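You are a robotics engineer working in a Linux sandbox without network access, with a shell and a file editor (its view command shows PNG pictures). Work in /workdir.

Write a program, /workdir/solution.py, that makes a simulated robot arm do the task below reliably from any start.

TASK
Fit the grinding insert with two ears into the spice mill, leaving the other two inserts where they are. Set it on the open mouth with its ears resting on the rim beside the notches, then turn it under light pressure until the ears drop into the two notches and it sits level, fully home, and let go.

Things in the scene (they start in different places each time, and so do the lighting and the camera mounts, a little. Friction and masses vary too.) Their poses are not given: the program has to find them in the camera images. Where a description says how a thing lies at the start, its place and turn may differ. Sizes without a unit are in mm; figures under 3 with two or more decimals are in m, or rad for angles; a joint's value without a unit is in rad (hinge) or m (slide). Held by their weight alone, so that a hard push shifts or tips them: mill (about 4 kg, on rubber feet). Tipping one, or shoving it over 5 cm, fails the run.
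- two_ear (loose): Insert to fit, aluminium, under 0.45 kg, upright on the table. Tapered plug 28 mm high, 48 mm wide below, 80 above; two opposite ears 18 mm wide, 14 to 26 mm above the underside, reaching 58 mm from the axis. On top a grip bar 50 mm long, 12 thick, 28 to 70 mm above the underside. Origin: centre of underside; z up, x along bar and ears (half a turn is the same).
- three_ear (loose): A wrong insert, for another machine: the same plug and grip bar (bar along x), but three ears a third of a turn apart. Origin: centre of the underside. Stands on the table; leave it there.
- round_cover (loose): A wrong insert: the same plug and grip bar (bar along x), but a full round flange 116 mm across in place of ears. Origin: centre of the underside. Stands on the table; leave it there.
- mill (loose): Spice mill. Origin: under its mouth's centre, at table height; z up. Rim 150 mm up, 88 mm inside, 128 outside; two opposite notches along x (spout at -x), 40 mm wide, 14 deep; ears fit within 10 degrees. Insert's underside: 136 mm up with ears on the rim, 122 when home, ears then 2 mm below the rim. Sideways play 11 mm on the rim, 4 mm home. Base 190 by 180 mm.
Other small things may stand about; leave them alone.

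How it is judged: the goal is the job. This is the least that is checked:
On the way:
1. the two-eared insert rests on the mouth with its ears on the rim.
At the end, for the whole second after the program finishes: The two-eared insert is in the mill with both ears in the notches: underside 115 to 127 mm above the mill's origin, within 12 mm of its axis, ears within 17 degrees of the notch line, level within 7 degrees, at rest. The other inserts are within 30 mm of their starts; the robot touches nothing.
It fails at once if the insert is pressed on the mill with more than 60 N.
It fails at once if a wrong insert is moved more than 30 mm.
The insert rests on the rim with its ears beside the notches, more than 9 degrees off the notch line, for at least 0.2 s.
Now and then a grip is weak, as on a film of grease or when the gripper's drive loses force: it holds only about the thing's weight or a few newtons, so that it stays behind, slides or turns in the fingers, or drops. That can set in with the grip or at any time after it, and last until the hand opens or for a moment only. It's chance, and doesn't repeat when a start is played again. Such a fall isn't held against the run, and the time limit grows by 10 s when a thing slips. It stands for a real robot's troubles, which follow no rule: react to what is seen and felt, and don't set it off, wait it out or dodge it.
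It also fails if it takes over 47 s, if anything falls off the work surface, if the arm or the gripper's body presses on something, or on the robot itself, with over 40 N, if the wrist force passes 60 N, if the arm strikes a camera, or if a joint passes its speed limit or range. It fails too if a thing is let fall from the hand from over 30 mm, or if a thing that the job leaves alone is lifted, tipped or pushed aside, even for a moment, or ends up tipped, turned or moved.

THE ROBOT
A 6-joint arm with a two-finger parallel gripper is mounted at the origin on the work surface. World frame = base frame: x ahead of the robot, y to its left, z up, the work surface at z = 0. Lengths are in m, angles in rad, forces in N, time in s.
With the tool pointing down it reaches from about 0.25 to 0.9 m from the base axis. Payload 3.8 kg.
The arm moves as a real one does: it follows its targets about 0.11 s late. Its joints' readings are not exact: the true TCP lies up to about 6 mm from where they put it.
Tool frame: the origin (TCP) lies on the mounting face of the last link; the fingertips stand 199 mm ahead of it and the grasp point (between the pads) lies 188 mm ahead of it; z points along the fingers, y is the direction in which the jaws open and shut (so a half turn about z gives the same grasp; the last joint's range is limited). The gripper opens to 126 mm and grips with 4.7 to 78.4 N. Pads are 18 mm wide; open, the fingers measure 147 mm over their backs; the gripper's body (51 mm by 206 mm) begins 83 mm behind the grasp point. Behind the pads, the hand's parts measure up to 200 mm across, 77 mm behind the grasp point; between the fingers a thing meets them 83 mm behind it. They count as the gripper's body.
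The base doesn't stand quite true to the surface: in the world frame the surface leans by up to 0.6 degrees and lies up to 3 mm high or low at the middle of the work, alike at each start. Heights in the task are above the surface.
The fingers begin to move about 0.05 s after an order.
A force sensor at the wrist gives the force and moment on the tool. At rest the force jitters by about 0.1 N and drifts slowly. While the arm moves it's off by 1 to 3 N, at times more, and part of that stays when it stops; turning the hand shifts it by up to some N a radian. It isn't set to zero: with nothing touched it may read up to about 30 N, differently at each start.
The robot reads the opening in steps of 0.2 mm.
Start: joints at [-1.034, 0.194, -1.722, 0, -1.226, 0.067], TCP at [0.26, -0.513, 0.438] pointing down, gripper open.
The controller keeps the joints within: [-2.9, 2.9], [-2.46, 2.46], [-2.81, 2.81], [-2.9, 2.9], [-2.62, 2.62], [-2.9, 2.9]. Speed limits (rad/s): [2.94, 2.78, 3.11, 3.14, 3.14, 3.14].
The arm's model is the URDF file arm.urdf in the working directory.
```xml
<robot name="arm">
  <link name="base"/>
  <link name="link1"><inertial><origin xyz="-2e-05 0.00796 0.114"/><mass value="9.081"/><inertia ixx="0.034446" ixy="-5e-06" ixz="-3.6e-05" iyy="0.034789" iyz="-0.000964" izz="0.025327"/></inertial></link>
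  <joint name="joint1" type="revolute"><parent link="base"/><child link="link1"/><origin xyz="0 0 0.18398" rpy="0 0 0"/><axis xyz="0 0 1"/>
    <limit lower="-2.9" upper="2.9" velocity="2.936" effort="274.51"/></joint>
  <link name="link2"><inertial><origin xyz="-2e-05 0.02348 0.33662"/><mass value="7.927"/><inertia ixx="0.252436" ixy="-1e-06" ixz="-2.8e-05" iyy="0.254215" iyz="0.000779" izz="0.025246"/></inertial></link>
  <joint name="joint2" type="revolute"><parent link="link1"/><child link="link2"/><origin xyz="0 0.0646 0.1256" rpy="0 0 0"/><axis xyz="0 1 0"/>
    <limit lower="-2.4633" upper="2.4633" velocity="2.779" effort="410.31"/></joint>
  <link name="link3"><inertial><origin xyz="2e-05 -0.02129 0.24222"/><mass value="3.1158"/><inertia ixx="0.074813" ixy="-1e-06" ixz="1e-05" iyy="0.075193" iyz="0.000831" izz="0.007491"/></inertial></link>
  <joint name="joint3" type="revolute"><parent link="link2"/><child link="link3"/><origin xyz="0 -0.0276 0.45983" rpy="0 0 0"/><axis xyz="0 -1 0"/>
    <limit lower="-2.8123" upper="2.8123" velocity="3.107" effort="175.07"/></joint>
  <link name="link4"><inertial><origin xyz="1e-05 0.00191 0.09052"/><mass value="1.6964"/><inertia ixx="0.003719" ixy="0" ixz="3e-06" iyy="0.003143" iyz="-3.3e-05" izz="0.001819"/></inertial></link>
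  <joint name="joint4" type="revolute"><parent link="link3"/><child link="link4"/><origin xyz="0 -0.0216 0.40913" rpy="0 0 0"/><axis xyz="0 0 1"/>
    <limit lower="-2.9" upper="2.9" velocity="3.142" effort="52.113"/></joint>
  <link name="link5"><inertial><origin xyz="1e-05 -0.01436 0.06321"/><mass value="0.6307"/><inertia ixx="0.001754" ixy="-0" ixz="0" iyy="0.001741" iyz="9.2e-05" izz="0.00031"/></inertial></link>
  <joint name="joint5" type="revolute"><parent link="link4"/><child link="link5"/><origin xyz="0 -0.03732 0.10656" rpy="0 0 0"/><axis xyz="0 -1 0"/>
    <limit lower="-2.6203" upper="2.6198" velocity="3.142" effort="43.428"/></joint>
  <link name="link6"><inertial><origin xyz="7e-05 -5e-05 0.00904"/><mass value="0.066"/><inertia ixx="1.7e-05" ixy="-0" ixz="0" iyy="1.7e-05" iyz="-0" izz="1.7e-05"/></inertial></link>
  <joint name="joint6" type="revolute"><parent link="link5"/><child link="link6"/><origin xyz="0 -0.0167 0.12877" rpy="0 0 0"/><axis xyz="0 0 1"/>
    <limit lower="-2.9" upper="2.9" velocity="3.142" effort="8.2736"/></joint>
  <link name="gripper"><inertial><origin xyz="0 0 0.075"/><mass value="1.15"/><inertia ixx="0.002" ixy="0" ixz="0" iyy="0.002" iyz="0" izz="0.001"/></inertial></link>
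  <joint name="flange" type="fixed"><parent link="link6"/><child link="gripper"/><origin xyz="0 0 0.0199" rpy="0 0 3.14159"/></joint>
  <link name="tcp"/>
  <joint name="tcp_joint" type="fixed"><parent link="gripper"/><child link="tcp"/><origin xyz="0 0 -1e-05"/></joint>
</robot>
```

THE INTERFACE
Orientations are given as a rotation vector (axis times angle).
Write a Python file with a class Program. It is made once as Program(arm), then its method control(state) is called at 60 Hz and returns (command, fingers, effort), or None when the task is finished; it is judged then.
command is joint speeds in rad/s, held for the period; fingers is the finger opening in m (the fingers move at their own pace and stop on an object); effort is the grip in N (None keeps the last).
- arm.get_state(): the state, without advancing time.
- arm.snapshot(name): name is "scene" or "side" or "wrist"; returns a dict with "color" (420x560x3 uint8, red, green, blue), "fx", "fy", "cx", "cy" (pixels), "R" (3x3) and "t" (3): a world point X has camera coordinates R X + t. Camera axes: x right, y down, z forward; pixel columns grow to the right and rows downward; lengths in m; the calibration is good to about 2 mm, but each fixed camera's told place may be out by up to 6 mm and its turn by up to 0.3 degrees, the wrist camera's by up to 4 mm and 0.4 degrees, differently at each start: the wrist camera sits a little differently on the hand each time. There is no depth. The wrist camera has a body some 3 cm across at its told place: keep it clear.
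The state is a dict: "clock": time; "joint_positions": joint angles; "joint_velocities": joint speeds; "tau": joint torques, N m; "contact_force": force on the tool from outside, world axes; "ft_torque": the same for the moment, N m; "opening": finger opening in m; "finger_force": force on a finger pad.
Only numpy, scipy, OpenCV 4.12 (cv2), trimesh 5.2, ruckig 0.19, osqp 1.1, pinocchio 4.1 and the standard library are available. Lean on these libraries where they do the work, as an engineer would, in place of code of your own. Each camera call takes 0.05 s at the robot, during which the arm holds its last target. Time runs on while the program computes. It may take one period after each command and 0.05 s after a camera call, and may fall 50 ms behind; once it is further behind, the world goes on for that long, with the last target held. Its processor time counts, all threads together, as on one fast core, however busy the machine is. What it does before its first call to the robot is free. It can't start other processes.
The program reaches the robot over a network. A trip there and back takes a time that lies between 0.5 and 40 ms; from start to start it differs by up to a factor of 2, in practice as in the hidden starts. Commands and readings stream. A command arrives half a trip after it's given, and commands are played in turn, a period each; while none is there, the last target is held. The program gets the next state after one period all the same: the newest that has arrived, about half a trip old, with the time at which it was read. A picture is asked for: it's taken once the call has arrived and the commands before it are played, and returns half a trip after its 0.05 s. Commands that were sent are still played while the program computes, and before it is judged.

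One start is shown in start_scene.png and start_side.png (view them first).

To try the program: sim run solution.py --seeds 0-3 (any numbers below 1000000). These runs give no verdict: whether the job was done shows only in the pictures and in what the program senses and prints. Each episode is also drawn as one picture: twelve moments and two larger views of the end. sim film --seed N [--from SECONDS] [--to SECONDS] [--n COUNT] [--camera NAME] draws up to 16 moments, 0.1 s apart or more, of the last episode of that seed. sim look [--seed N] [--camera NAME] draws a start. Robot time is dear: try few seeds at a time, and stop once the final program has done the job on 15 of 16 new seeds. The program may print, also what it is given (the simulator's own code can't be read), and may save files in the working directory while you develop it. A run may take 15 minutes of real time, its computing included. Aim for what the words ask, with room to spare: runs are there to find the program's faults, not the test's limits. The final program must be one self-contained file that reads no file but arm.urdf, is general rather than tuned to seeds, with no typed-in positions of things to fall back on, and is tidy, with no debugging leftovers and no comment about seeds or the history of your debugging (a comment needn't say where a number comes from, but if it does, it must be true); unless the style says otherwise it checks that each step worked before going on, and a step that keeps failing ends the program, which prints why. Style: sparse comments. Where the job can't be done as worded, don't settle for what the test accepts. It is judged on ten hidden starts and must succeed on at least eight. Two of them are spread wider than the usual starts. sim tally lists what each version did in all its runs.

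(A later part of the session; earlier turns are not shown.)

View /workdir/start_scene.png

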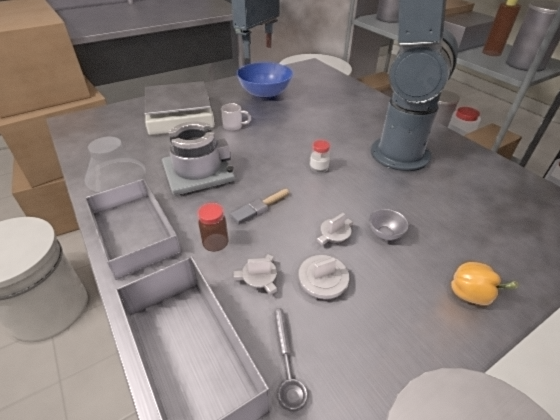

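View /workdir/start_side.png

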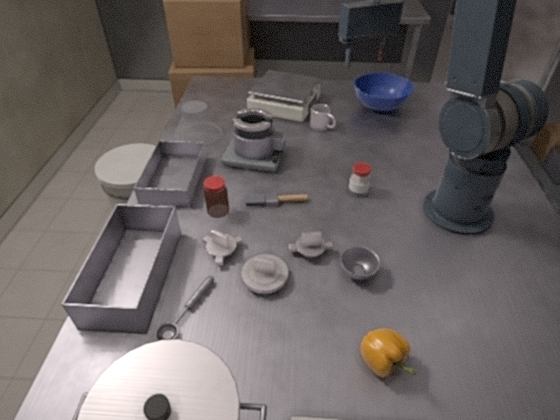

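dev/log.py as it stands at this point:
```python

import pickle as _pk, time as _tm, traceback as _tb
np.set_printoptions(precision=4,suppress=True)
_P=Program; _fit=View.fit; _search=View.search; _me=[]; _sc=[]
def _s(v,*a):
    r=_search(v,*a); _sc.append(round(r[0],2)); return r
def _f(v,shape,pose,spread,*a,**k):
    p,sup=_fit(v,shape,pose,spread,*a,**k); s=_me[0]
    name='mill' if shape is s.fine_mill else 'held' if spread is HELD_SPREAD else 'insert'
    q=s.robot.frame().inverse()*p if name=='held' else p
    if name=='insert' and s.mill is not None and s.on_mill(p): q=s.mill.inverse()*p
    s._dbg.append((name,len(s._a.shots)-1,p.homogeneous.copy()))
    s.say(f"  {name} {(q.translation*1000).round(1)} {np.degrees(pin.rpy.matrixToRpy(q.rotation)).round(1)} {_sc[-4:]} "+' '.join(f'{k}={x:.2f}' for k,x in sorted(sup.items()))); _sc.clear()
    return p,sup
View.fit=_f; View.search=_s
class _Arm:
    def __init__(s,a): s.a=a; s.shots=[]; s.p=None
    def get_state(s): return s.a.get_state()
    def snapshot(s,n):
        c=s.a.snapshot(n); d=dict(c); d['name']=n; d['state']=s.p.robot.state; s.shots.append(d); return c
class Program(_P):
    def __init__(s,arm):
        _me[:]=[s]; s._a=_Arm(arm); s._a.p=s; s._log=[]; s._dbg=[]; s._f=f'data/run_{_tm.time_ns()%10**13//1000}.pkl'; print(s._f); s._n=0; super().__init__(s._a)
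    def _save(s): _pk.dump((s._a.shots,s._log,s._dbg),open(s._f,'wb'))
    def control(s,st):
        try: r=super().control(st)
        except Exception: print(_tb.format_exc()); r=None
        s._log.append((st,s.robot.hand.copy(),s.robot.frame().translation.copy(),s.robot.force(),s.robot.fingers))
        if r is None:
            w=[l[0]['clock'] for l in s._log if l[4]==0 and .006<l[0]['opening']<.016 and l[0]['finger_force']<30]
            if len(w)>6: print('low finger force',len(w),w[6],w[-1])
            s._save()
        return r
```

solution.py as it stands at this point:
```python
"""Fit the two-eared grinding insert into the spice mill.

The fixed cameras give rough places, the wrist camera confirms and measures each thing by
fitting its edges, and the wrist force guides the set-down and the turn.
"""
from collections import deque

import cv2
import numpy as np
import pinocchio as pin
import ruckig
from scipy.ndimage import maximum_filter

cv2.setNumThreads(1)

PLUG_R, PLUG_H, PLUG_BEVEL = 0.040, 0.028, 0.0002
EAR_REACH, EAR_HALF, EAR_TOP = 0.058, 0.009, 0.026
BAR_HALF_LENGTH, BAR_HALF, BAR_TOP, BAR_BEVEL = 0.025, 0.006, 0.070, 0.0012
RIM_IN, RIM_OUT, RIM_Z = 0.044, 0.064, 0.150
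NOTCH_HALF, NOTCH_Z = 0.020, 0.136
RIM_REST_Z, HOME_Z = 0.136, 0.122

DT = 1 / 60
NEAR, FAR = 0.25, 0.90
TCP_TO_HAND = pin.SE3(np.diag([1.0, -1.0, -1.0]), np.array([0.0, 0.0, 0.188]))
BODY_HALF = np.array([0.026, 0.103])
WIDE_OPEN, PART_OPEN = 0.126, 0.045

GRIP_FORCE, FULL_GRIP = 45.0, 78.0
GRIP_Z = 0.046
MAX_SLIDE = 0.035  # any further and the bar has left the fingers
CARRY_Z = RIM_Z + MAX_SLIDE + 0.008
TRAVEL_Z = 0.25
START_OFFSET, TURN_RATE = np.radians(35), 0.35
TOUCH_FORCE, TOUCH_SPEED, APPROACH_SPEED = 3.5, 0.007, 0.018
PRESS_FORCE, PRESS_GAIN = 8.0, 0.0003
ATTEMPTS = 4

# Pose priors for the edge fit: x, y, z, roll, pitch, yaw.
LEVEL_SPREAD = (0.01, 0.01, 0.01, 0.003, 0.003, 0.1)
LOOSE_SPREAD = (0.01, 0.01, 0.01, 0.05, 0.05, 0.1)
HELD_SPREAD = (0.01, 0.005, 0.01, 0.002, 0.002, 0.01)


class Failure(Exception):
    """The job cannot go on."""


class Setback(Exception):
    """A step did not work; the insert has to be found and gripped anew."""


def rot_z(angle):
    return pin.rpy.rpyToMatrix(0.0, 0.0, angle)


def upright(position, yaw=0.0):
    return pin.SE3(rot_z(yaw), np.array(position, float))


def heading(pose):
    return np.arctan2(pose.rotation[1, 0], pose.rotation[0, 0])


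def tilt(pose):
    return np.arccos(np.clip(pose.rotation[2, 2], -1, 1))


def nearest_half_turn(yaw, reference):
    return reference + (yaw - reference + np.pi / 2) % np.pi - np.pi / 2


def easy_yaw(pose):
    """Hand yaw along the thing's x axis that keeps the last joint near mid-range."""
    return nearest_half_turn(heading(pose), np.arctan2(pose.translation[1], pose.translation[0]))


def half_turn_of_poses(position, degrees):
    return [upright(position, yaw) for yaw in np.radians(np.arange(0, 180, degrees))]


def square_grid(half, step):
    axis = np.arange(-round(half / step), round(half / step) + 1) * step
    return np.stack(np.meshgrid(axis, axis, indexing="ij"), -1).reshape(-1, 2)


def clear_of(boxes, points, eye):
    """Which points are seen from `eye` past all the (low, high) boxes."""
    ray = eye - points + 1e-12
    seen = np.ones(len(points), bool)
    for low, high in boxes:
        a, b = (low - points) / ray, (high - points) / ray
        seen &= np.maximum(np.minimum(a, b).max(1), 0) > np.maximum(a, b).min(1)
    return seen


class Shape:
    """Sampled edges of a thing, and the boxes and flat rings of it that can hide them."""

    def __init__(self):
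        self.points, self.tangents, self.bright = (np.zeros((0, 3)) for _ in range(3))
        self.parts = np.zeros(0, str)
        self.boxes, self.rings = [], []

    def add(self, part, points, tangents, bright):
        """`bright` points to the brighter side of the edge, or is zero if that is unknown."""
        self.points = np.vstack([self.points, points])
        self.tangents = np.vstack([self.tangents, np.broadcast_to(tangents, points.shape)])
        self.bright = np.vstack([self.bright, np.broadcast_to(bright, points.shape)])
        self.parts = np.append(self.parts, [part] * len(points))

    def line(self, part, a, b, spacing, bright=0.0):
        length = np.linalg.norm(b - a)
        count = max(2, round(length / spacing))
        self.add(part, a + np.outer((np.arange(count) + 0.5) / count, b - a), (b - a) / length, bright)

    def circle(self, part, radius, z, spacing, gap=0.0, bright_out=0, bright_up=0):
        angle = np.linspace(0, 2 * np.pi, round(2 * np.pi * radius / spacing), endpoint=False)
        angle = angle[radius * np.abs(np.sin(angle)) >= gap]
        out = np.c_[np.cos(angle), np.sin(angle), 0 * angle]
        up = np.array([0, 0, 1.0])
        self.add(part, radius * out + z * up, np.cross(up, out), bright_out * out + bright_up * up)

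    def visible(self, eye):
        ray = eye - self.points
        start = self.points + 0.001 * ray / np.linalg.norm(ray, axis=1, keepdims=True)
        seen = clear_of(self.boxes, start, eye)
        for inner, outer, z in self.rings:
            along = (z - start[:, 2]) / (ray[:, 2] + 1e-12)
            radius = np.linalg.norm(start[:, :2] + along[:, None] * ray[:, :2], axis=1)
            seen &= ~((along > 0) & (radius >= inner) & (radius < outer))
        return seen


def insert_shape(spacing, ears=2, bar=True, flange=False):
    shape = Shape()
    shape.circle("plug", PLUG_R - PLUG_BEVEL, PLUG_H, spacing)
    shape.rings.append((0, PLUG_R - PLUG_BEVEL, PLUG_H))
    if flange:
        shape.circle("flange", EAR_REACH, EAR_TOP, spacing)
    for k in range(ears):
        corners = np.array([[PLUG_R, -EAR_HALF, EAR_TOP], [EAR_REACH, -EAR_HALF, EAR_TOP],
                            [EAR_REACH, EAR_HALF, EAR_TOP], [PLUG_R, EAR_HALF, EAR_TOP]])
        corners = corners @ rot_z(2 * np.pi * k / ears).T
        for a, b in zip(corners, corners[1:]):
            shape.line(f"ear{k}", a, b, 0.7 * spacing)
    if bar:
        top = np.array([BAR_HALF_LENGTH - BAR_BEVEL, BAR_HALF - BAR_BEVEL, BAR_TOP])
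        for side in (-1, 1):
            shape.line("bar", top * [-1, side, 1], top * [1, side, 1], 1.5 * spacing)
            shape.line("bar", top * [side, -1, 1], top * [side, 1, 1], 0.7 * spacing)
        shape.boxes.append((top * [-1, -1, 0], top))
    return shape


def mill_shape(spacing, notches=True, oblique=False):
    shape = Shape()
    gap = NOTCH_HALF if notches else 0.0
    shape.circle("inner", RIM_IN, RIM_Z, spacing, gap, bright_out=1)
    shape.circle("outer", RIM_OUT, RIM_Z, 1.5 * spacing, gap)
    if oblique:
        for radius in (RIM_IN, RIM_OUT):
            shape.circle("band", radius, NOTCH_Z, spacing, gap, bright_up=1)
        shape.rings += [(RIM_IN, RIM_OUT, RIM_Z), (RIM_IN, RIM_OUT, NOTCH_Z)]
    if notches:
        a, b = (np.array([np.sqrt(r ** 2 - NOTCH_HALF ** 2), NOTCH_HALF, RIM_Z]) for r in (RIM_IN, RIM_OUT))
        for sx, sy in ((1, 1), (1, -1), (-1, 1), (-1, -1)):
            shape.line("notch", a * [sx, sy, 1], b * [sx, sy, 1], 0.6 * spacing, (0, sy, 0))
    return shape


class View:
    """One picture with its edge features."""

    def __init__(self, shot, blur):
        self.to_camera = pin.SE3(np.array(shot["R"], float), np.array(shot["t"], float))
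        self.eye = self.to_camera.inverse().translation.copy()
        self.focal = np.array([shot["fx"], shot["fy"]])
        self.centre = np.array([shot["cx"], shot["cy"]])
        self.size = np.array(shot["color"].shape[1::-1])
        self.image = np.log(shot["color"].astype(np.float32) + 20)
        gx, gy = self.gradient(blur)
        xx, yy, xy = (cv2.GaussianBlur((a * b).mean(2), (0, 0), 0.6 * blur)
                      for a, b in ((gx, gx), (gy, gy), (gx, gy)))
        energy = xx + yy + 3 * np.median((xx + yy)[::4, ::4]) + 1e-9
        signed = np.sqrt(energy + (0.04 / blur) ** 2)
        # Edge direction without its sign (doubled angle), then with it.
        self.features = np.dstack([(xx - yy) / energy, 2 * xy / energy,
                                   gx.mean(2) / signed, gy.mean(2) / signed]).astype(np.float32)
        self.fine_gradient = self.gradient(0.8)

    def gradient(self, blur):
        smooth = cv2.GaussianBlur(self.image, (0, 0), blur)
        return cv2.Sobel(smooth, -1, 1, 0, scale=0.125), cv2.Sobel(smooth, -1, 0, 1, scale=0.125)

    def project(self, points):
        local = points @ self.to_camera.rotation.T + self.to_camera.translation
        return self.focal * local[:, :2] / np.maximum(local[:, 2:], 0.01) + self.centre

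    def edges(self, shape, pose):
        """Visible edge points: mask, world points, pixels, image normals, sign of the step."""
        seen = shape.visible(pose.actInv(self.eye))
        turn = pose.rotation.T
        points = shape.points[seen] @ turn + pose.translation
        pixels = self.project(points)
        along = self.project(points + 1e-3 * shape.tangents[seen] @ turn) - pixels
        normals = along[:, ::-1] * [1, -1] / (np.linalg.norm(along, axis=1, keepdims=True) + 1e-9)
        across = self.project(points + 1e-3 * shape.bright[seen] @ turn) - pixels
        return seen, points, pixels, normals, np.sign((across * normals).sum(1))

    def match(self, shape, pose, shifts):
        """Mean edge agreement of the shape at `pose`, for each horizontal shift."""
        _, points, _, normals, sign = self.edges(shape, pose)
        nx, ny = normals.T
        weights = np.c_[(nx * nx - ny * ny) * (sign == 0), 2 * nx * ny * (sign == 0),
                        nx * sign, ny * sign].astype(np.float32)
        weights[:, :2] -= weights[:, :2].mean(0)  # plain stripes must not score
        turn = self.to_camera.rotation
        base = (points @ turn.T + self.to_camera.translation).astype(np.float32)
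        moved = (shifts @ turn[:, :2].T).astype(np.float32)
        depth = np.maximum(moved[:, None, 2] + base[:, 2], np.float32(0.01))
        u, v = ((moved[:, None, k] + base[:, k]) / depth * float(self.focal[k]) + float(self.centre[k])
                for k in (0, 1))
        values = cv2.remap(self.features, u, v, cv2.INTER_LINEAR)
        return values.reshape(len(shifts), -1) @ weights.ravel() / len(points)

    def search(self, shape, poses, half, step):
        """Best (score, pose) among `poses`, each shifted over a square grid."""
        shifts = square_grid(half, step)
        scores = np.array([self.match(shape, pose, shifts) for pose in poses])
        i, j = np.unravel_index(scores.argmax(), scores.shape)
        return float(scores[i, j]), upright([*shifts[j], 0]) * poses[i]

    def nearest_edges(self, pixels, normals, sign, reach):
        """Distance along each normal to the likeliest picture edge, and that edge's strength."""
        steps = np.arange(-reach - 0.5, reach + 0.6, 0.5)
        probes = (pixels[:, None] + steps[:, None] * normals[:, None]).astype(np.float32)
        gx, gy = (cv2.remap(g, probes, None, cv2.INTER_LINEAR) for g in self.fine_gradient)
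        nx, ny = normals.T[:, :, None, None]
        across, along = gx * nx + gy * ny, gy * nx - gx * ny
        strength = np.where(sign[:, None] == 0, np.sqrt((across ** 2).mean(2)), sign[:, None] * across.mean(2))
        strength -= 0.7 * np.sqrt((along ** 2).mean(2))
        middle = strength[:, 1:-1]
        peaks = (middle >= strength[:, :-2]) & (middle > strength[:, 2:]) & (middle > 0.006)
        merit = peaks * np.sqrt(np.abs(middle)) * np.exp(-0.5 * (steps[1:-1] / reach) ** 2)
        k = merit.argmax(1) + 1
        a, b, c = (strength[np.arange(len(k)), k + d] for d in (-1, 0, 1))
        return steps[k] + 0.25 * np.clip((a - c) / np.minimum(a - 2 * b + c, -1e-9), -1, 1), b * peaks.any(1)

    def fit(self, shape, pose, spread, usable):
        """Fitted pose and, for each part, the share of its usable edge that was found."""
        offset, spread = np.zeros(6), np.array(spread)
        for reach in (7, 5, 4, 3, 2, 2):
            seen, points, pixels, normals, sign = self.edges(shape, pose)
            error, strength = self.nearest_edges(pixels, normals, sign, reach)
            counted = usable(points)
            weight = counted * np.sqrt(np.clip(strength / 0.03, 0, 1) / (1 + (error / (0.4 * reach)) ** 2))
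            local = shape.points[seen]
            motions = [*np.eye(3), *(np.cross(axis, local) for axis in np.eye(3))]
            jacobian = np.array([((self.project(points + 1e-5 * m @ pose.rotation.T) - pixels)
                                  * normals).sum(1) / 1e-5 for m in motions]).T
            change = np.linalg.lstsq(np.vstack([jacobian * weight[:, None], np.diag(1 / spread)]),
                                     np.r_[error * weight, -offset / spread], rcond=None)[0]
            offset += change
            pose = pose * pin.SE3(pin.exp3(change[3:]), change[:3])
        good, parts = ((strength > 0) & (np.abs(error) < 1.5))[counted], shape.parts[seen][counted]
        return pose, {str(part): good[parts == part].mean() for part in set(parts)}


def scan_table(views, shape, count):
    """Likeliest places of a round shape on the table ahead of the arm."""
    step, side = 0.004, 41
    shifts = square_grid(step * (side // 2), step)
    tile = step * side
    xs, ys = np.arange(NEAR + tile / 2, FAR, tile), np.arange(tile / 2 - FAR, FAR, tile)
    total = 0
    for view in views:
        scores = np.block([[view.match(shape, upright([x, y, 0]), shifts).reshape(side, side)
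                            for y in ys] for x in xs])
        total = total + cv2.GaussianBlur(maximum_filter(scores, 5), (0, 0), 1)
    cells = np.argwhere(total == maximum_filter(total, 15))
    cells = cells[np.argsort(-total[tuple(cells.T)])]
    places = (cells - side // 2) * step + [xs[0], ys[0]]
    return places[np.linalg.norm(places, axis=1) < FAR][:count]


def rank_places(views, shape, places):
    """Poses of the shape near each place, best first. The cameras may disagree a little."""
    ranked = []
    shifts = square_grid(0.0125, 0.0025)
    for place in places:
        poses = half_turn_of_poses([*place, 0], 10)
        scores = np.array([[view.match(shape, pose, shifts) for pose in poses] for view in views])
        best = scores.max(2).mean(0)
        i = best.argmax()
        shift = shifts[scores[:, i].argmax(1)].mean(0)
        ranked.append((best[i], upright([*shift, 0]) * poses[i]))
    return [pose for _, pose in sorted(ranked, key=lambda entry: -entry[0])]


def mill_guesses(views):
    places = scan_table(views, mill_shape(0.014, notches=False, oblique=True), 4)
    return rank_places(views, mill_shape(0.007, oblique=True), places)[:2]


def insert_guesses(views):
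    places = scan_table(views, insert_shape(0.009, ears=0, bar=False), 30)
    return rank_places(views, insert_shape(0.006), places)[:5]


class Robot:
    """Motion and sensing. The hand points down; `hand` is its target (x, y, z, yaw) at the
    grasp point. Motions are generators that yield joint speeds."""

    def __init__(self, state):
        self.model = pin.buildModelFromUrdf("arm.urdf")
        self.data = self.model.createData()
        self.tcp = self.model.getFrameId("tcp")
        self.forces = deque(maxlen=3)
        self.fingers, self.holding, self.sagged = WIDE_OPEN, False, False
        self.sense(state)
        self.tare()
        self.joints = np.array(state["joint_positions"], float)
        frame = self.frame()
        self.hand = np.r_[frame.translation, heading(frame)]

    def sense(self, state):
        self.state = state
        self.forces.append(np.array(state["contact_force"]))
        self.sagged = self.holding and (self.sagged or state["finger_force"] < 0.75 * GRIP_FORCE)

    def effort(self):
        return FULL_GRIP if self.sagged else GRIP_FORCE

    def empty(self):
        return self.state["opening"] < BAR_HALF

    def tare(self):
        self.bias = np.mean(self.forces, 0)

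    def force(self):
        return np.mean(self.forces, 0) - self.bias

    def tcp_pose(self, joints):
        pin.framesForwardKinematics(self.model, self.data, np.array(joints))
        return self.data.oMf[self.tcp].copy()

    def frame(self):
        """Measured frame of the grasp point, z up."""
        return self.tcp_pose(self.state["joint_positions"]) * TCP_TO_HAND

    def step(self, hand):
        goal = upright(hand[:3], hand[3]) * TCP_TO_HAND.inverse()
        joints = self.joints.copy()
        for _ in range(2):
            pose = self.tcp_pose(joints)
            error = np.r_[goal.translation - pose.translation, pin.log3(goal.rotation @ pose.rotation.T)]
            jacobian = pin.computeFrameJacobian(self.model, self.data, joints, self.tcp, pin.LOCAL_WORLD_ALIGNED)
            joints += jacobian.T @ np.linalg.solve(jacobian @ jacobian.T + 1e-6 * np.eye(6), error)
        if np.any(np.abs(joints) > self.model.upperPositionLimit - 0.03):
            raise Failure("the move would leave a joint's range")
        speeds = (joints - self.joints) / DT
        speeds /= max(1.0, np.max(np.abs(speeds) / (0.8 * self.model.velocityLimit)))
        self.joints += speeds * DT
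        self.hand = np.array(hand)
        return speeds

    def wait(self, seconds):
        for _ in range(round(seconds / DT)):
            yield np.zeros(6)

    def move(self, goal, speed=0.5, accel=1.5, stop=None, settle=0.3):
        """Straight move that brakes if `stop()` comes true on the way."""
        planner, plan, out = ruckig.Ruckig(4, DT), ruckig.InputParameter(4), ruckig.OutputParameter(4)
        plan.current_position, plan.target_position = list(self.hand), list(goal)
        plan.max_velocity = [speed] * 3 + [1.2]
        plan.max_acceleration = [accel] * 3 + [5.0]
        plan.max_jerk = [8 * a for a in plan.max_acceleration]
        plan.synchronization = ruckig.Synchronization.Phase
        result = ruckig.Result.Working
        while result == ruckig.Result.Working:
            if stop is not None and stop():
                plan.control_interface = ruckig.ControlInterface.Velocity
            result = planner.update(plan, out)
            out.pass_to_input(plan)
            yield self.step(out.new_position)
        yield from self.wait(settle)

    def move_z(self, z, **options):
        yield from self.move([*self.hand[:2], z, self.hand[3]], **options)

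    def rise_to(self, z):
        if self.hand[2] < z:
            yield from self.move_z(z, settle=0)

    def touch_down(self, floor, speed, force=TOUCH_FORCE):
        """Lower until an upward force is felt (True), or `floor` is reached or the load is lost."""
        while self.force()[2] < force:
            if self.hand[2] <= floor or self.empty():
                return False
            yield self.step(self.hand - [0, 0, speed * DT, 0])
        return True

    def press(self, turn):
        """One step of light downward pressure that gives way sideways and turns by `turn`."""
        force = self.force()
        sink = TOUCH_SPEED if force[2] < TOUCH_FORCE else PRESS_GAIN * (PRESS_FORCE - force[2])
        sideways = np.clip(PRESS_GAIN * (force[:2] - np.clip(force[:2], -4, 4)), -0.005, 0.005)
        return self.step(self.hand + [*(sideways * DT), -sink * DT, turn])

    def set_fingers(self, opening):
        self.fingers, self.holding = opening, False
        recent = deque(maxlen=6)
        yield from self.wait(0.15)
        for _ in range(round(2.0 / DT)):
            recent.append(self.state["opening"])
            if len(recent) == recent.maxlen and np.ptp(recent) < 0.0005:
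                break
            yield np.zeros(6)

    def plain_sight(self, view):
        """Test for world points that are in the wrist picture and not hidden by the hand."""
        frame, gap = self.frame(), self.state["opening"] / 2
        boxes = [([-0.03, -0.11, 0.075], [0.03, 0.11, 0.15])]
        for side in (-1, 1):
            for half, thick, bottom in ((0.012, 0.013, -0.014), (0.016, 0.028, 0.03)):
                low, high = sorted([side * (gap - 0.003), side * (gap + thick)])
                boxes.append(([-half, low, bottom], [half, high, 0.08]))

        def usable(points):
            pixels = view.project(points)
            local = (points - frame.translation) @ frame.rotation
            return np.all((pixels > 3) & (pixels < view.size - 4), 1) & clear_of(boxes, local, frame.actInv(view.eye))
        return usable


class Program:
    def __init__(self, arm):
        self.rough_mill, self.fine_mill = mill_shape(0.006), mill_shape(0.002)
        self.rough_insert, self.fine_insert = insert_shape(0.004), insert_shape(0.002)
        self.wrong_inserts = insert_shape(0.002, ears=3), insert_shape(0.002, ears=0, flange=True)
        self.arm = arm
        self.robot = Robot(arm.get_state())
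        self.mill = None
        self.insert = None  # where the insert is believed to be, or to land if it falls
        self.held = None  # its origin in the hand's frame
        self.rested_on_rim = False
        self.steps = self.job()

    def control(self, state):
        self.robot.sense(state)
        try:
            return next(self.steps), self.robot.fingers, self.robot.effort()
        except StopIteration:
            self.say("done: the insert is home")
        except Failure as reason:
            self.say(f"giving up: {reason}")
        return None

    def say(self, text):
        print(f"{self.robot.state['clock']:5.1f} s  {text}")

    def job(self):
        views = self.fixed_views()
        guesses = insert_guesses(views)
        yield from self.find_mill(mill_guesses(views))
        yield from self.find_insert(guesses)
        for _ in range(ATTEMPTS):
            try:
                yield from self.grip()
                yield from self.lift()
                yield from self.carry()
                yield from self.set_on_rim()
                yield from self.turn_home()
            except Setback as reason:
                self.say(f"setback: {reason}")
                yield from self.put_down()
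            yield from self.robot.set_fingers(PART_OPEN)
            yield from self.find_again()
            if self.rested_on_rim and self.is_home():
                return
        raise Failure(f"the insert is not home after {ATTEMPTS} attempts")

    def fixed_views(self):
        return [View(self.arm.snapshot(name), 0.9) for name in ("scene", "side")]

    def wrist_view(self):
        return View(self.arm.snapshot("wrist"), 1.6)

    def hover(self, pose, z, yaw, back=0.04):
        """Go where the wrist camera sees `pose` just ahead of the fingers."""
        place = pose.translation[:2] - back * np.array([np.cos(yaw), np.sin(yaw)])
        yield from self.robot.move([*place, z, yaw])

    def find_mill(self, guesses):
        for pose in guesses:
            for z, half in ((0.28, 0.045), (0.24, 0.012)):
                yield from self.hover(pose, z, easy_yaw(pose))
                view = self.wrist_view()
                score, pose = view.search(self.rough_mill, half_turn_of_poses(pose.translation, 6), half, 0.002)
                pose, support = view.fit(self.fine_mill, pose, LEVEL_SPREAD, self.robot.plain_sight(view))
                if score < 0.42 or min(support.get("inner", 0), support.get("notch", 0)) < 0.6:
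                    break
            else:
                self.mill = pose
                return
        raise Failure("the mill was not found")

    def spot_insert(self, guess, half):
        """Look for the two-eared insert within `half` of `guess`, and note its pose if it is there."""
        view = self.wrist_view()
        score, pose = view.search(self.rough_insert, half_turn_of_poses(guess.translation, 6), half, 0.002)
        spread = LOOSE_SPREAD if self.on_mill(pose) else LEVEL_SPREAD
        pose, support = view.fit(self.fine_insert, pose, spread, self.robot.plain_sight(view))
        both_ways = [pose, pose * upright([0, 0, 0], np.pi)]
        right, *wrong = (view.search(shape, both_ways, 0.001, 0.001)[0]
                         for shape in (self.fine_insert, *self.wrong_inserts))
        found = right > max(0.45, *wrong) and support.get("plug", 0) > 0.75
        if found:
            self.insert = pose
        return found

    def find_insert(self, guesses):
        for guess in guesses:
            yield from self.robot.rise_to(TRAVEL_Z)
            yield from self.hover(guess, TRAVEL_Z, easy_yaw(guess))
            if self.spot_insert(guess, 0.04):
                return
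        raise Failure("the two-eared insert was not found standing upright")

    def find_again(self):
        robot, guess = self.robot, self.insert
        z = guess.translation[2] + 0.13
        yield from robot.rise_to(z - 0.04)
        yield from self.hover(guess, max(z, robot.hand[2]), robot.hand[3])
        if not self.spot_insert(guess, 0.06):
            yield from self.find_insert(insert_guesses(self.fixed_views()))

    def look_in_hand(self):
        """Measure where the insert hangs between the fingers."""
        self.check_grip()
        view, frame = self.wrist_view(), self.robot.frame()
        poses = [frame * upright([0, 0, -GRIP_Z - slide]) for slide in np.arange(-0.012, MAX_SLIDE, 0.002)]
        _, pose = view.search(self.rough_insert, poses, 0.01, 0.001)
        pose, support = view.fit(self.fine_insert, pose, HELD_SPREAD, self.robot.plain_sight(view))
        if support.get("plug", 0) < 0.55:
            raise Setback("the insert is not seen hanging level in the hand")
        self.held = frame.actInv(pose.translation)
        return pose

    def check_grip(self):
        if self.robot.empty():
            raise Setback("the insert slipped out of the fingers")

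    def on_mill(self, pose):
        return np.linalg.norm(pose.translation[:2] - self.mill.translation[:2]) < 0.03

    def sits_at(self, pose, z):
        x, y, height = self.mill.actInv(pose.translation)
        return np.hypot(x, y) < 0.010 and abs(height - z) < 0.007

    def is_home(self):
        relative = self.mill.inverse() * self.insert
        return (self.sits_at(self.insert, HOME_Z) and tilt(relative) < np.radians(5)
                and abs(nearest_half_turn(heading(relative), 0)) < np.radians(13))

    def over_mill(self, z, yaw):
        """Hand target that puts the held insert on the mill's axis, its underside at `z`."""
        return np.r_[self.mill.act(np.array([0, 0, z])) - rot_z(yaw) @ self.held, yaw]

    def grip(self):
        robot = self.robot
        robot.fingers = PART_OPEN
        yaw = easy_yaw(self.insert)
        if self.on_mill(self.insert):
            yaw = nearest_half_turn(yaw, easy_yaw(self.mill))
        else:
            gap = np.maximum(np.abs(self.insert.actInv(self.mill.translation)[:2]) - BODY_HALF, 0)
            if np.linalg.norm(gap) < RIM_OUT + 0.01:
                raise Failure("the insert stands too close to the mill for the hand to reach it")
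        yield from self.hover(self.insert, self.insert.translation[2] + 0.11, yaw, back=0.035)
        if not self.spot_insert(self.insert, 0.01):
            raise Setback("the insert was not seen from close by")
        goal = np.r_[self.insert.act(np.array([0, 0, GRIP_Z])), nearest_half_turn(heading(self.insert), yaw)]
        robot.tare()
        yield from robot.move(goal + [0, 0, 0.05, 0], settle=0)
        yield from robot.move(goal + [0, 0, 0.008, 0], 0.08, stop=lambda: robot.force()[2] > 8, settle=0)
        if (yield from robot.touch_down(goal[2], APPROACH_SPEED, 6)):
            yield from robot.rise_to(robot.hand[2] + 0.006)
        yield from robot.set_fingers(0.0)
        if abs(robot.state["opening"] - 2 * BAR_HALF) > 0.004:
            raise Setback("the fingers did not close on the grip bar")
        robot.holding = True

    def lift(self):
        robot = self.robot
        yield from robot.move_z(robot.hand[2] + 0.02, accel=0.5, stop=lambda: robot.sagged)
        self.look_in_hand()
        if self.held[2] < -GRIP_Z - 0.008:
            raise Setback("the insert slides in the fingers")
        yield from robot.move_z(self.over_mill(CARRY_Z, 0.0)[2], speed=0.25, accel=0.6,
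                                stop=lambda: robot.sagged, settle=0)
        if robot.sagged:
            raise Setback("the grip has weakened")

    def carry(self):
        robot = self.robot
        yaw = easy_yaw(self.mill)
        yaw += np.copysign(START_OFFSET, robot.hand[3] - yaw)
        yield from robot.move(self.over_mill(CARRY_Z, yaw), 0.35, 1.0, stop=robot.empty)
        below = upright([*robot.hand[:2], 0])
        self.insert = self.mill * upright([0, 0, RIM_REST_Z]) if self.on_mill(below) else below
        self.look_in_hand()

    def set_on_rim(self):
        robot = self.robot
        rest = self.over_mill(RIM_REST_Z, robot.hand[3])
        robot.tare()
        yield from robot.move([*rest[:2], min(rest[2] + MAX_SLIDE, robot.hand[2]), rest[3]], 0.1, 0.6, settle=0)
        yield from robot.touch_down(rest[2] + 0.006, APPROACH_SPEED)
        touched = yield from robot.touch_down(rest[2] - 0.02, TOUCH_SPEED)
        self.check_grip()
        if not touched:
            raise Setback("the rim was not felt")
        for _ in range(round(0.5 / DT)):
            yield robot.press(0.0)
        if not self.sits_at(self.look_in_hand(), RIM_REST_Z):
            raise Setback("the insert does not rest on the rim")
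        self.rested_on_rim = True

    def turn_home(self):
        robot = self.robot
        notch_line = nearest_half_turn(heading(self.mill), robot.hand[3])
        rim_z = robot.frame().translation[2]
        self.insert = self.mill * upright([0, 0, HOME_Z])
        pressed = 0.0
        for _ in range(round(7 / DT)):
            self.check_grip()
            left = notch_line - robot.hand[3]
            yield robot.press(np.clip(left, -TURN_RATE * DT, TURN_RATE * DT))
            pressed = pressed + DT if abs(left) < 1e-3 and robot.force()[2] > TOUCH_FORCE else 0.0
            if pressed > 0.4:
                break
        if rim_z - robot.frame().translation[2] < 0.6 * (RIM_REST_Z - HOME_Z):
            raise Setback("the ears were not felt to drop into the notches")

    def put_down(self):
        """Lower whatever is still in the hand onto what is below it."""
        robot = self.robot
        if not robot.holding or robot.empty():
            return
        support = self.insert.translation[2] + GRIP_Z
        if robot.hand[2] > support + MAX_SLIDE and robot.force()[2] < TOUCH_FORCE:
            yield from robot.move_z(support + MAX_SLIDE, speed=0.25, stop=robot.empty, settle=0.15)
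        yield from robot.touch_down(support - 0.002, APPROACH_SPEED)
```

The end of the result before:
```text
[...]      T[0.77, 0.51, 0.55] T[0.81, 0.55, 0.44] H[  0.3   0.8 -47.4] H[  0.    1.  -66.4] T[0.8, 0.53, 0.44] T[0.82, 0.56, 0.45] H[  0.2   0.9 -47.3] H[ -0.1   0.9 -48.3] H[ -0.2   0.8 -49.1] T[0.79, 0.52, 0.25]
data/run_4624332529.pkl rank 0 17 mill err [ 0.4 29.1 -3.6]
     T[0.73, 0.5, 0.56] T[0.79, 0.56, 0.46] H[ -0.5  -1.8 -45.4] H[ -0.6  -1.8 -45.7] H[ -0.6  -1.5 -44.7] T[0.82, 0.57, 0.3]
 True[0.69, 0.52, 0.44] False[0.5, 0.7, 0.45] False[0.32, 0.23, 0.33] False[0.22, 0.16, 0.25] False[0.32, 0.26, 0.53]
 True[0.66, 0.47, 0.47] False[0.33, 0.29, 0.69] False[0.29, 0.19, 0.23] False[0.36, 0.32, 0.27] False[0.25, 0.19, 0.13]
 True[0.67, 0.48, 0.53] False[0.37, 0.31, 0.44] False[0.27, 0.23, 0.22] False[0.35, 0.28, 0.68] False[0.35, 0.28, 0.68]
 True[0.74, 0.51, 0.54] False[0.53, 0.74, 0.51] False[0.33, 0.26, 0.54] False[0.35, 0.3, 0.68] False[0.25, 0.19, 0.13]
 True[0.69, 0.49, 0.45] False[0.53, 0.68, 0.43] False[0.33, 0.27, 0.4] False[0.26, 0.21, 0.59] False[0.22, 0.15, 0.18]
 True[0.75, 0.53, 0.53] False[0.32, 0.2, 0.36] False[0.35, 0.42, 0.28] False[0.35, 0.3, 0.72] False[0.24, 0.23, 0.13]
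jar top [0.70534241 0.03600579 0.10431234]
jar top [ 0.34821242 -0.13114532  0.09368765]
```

```bash
cd /workdir; python3 - <<'E'
s=open('solution.py').read()
def R(a,b):
    global s
    assert s.count(a)==1,a
    s=s.replace(a,b)
R("TOUCH_FORCE, TOUCH_SPEED, APPROACH_SPEED = 3.5, 0.007, 0.018","APPROACH_SPEED, APPROACH_FORCE = 0.018, 6.0\nTOUCH_SPEED, TOUCH_FORCE = 0.007, 4.5")
R("def touch_down(self, floor, speed, force=TOUCH_FORCE):","def touch_down(self, floor, speed=APPROACH_SPEED, force=APPROACH_FORCE):")
R("robot.touch_down(goal[2], APPROACH_SPEED, 6)","robot.touch_down(goal[2])")
R("((0.28, 0.045),","((0.28, 0.054),")
R("""else below
        self.look_in_hand()""","""else below
        robot.tare()
        self.look_in_hand()""")
R("""robot.hand[3])
        robot.tare()
        yield from robot.move([*rest""","""robot.hand[3])
        yield from robot.move([*rest""")
R("rest[2] + 0.006, APPROACH_SPEED)","rest[2] + 0.006)")
R("""        touched = yield from robot.touch_down(rest[2] - 0.02, TOUCH_SPEED)
""","""        floor = self.insert.translation[2] + GRIP_Z - 0.02
        touched = yield from robot.touch_down(floor, TOUCH_SPEED, TOUCH_FORCE)
""")
R("robot.force()[2] < TOUCH_FORCE:\n            yield from robot.move_z(support + MAX_SLIDE, speed=0.25, stop=robot.empty, settle=0.15)","robot.force()[2] < APPROACH_FORCE:\n            yield from robot.move_z(support + MAX_SLIDE, speed=0.25, stop=robot.empty)")
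R("support - 0.002, APPROACH_SPEED)","support - 0.002)")
open('solution.py','w').write(s)
s=open('dev/log.py').read()
s=s.replace("            s._save()\n","""            F=np.array([l[3] for l in s._log]); T=np.array([l[0]['clock'] for l in s._log]); m=np.array([l[4]==0 and l[2][2]<.2 and l[2][2]>.15 and s.mill is not None and np.linalg.norm(l[2][:2]-s.mill.translation[:2])<.02 for l in s._log])
            if m.any(): print('max press',F[m,2].max().round(1),'lateral',np.linalg.norm(F[m,:2],axis=1).max().round(1))
            s._save()
""").replace("{_sc[-4:]}","{_sc[-1]}")
open('dev/log.py','w').write(s)
E
cat solution.py dev/log.py > dev/try.py; sim run dev/try.py --seeds 10-17 | grep -v -e ' mill \[' -e printed -e drawn
```

```text
seed 10: ran (24.69 s, 0.86 s of it while the program computed)
  peaks (forces smoothed over 0.04 s; joint_speed as a share of its limit): {'wrist_N': 8.0, 'joint_speed': 0.36}
    data/run_4908557879.pkl
      5.7 s    insert [462.  242.6  -5.5] [-0.1  0.1 96.5] 0.69 bar=0.96 ear0=0.97 ear1=1.00 plug=0.95
      6.8 s    insert [461.6 244.3  -5.4] [-0.3  0.2 96.6] 0.77 bar=0.96 ear0=1.00 ear1=1.00 plug=0.99
      9.7 s    held [ -0.2   2.3 -47.3] [-0.   0.   0.1] 0.59 bar=0.94 ear0=0.97 plug=0.93
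     13.4 s    held [ -0.3   2.4 -46.3] [-0.1  0.   0.3] 0.53 bar=1.00 ear0=0.95 plug=0.88
     17.7 s    held [ -0.    2.7 -44.9] [-0.  -0.   0.3] 0.62 bar=0.94 ear0=1.00 plug=0.91
     23.2 s    insert [ -3.8  -0.2 120.6] [ 0.4  0.4 -0.1] 0.79 bar=0.98 ear0=1.00 ear1=1.00 plug=0.97
     23.2 s  done: the insert is home
    max press 10.3 lateral 2.2
seed 11: ran (24.37 s, 0.83 s of it while the program computed)
  peaks (forces smoothed over 0.04 s; joint_speed as a share of its limit): {'wrist_N': 7.06, 'joint_speed': 0.4}
    data/run_4908666993.pkl
      5.5 s    insert [702.3  67.5  -5.1] [-0.3  0.1 83.1] 0.7 bar=0.98 ear0=1.00 ear1=1.00 plug=0.98
      6.7 s    insert [701.5  69.4  -3.4] [-0.5 -0.  83.2] 0.7 bar=0.93 ear0=1.00 ear1=1.00 plug=0.98
      9.6 s    held [ -0.9  -2.7 -49. ] [0.  0.1 1.3] 0.4 bar=0.80 ear0=0.92 plug=0.88
     12.7 s    held [ -1.1  -1.8 -47.6] [-0.   0.   0.1] 0.48 bar=1.00 ear0=0.95 plug=0.91
     17.3 s    held [ -0.6  -1.7 -45.2] [-0.  0. -0.] 0.58 bar=0.69 ear0=0.95 plug=0.89
     22.8 s    insert [ -1.6   1.2 119.5] [ 0.5  0.6 -0. ] 0.75 bar=0.98 ear0=0.97 ear1=0.97 plug=0.98
     22.8 s  done: the insert is home
    max press 9.9 lateral 2.5
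seed 12: ran (23.85 s, 0.92 s of it while the program computed)
  peaks (forces smoothed over 0.04 s; joint_speed as a share of its limit): {'wrist_N': 8.69, 'joint_speed': 0.41}
    data/run_4908598990.pkl
      5.4 s    insert [480.1  73.8   0.4] [-0.1  0.1 57. ] 0.67 bar=0.91 ear0=1.00 ear1=1.00 plug=0.98
      6.5 s    insert [480.5  75.2   0.6] [-0.2  0.2 57. ] 0.63 bar=0.98 ear0=1.00 ear1=1.00 plug=0.96
      9.4 s    held [ -0.5   0.6 -49.9] [-0.1  0.  -0.4] 0.49 bar=0.80 ear0=0.97 plug=0.76
     12.1 s    held [ -0.7   0.4 -50.4] [-0.   0.  -0.9] 0.38 bar=0.93 ear0=1.00 plug=0.87
     16.8 s    held [  0.3   0.2 -46.1] [-0.   0.  -0.3] 0.47 bar=0.73 ear0=0.95 plug=0.96
     22.3 s    insert [ -2.6   0.2 121.7] [ 0.3 -0.1 -0.2] 0.71 bar=1.00 ear0=1.00 ear1=1.00 plug=0.98
     22.3 s  done: the insert is home
    max press 12.7 lateral 2.7
seed 13: ran (24.3 s, 0.92 s of it while the program computed)
  peaks (forces smoothed over 0.04 s; joint_speed as a share of its limit): {'wrist_N': 10.49, 'joint_speed': 0.41}
    data/run_4908589809.pkl
      5.8 s    insert [436.3 185.8  -1.6] [ -0.2   0.1 105.2] 0.61 bar=0.93 ear0=1.00 ear1=1.00 plug=0.97
      7.0 s    insert [435.5 186.9  -1.4] [ -0.3   0.2 105.2] 0.58 bar=0.93 ear0=0.69 ear1=1.00 plug=0.98
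      9.8 s    held [ -0.6  -2.5 -47. ] [ 0.  -0.   0.4] 0.45 bar=0.93 ear0=0.90 plug=0.94
     13.1 s    held [ -0.2  -2.1 -46.2] [-0.  -0.  -0.2] 0.53 bar=0.92 ear0=1.00 plug=0.91
     17.3 s    held [  0.1  -2.2 -44.9] [-0.  -0.  -0.3] 0.6 bar=0.71 ear0=1.00 plug=0.88
     22.7 s    insert [ -1.6   1.7 120.9] [ 1.   0.5 -0.2] 0.75 bar=1.00 ear0=1.00 ear1=0.97 plug=0.98
     22.7 s  done: the insert is home
    max press 12.2 lateral 2.5
seed 14: ran (25.57 s, 0.86 s of it while the program computed)
  peaks (forces smoothed over 0.04 s; joint_speed as a share of its limit): {'wrist_N': 8.5, 'joint_speed': 0.35}
    data/run_4936030507.pkl
      6.0 s    insert [487.6 370.8  -4.5] [-0.2  0.1 98.7] 0.58 bar=0.93 ear0=0.97 ear1=0.97 plug=0.93
      7.1 s    insert [487.1 371.9  -3.2] [-0.2  0.1 98.8] 0.53 bar=0.98 ear0=0.90 ear1=1.00 plug=0.90
     10.0 s    held [ -1.2  -1.2 -49.7] [ 0.1  0.  -0. ] 0.43 bar=1.00 ear0=1.00 plug=0.79
     14.2 s    held [ -0.7  -1.2 -47. ] [ 0. -0.  0.] 0.42 bar=0.92 ear0=0.95 plug=0.84
     18.6 s    held [ -0.5  -1.2 -45.9] [0.  0.  0.1] 0.53 bar=0.92 ear0=1.00 plug=0.85
     24.0 s    insert [ -0.6  -0.2 120.1] [-0.4  0.5  0.1] 0.74 bar=1.00 ear0=1.00 ear1=1.00 plug=0.98
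     24.0 s  done: the insert is home
    max press 10.9 lateral 2.4
seed 15: ran (4.62 s, 0.81 s of it while the program computed)
  peaks (forces smoothed over 0.04 s; joint_speed as a share of its limit): {'wrist_N': 2.25, 'joint_speed': 0.4}
    data/run_4936832511.pkl
      3.1 s  giving up: the mill was not found
seed 16: ran (23.05 s, 0.89 s of it while the program computed)
  peaks (forces smoothed over 0.04 s; joint_speed as a share of its limit): {'wrist_N': 7.4, 'joint_speed': 0.31}
    data/run_4936980477.pkl
      4.7 s    insert [539.5  -4.6  -0.9] [-0.3  0.  33.8] 0.7 bar=0.96 ear0=1.00 ear1=0.97 plug=0.98
      5.9 s    insert [539.5  -2.7  -0.3] [ 0.2 -0.  33.9] 0.67 bar=0.98 ear0=1.00 ear1=1.00 plug=0.98
      8.7 s    held [ -0.8   0.4 -46.5] [-0.  -0.1 -0.6] 0.56 bar=0.77 ear0=0.85 plug=0.94
     11.6 s    held [ -0.6   0.3 -45.8] [-0.  -0.1 -0.3] 0.49 bar=0.85 ear0=0.90 plug=0.94
     16.1 s    held [ -0.5   0.3 -45.3] [-0.  -0.  -0.3] 0.62 bar=0.69 ear0=0.85 plug=0.89
     21.5 s    insert [ -1.9   1.3 118.4] [0.5 0.7 0. ] 0.74 bar=0.98 ear0=1.00 ear1=1.00 plug=0.98
     21.5 s  done: the insert is home
    max press 10.3 lateral 2.3
seed 17: ran (24.13 s, 0.94 s of it while the program computed)
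  peaks (forces smoothed over 0.04 s; joint_speed as a share of its limit): {'wrist_N': 6.58, 'joint_speed': 0.27}
    data/run_4937325140.pkl
      5.3 s    insert [571.4 221.4   1.1] [-0.2  0.1 79.7] 0.72 bar=0.98 ear0=1.00 ear1=1.00 plug=0.98
      6.5 s    insert [570.7 222.7   0.7] [-0.5  0.2 79.7] 0.71 bar=0.98 ear0=0.97 ear1=1.00 plug=0.97
      9.3 s    held [ -0.1   0.2 -47.5] [-0.  -0.  -0.1] 0.53 bar=0.93 ear0=0.95 plug=0.96
     13.1 s    held [ -0.3   0.8 -46.8] [-0.  -0.  -0.4] 0.55 bar=1.00 ear0=0.97 plug=0.96
     17.2 s    held [ -0.1   0.7 -45.7] [-0.  -0.  -0.4] 0.63 bar=1.00 ear0=0.97 plug=0.97
     22.5 s    insert [ -2.    1.8 121.5] [ 1.1  0.1 -0.2] 0.69 bar=1.00 ear0=1.00 ear1=1.00 plug=0.99
     22.5 s  done: the insert is home
    max press 10.1 lateral 2.2
8 run
```

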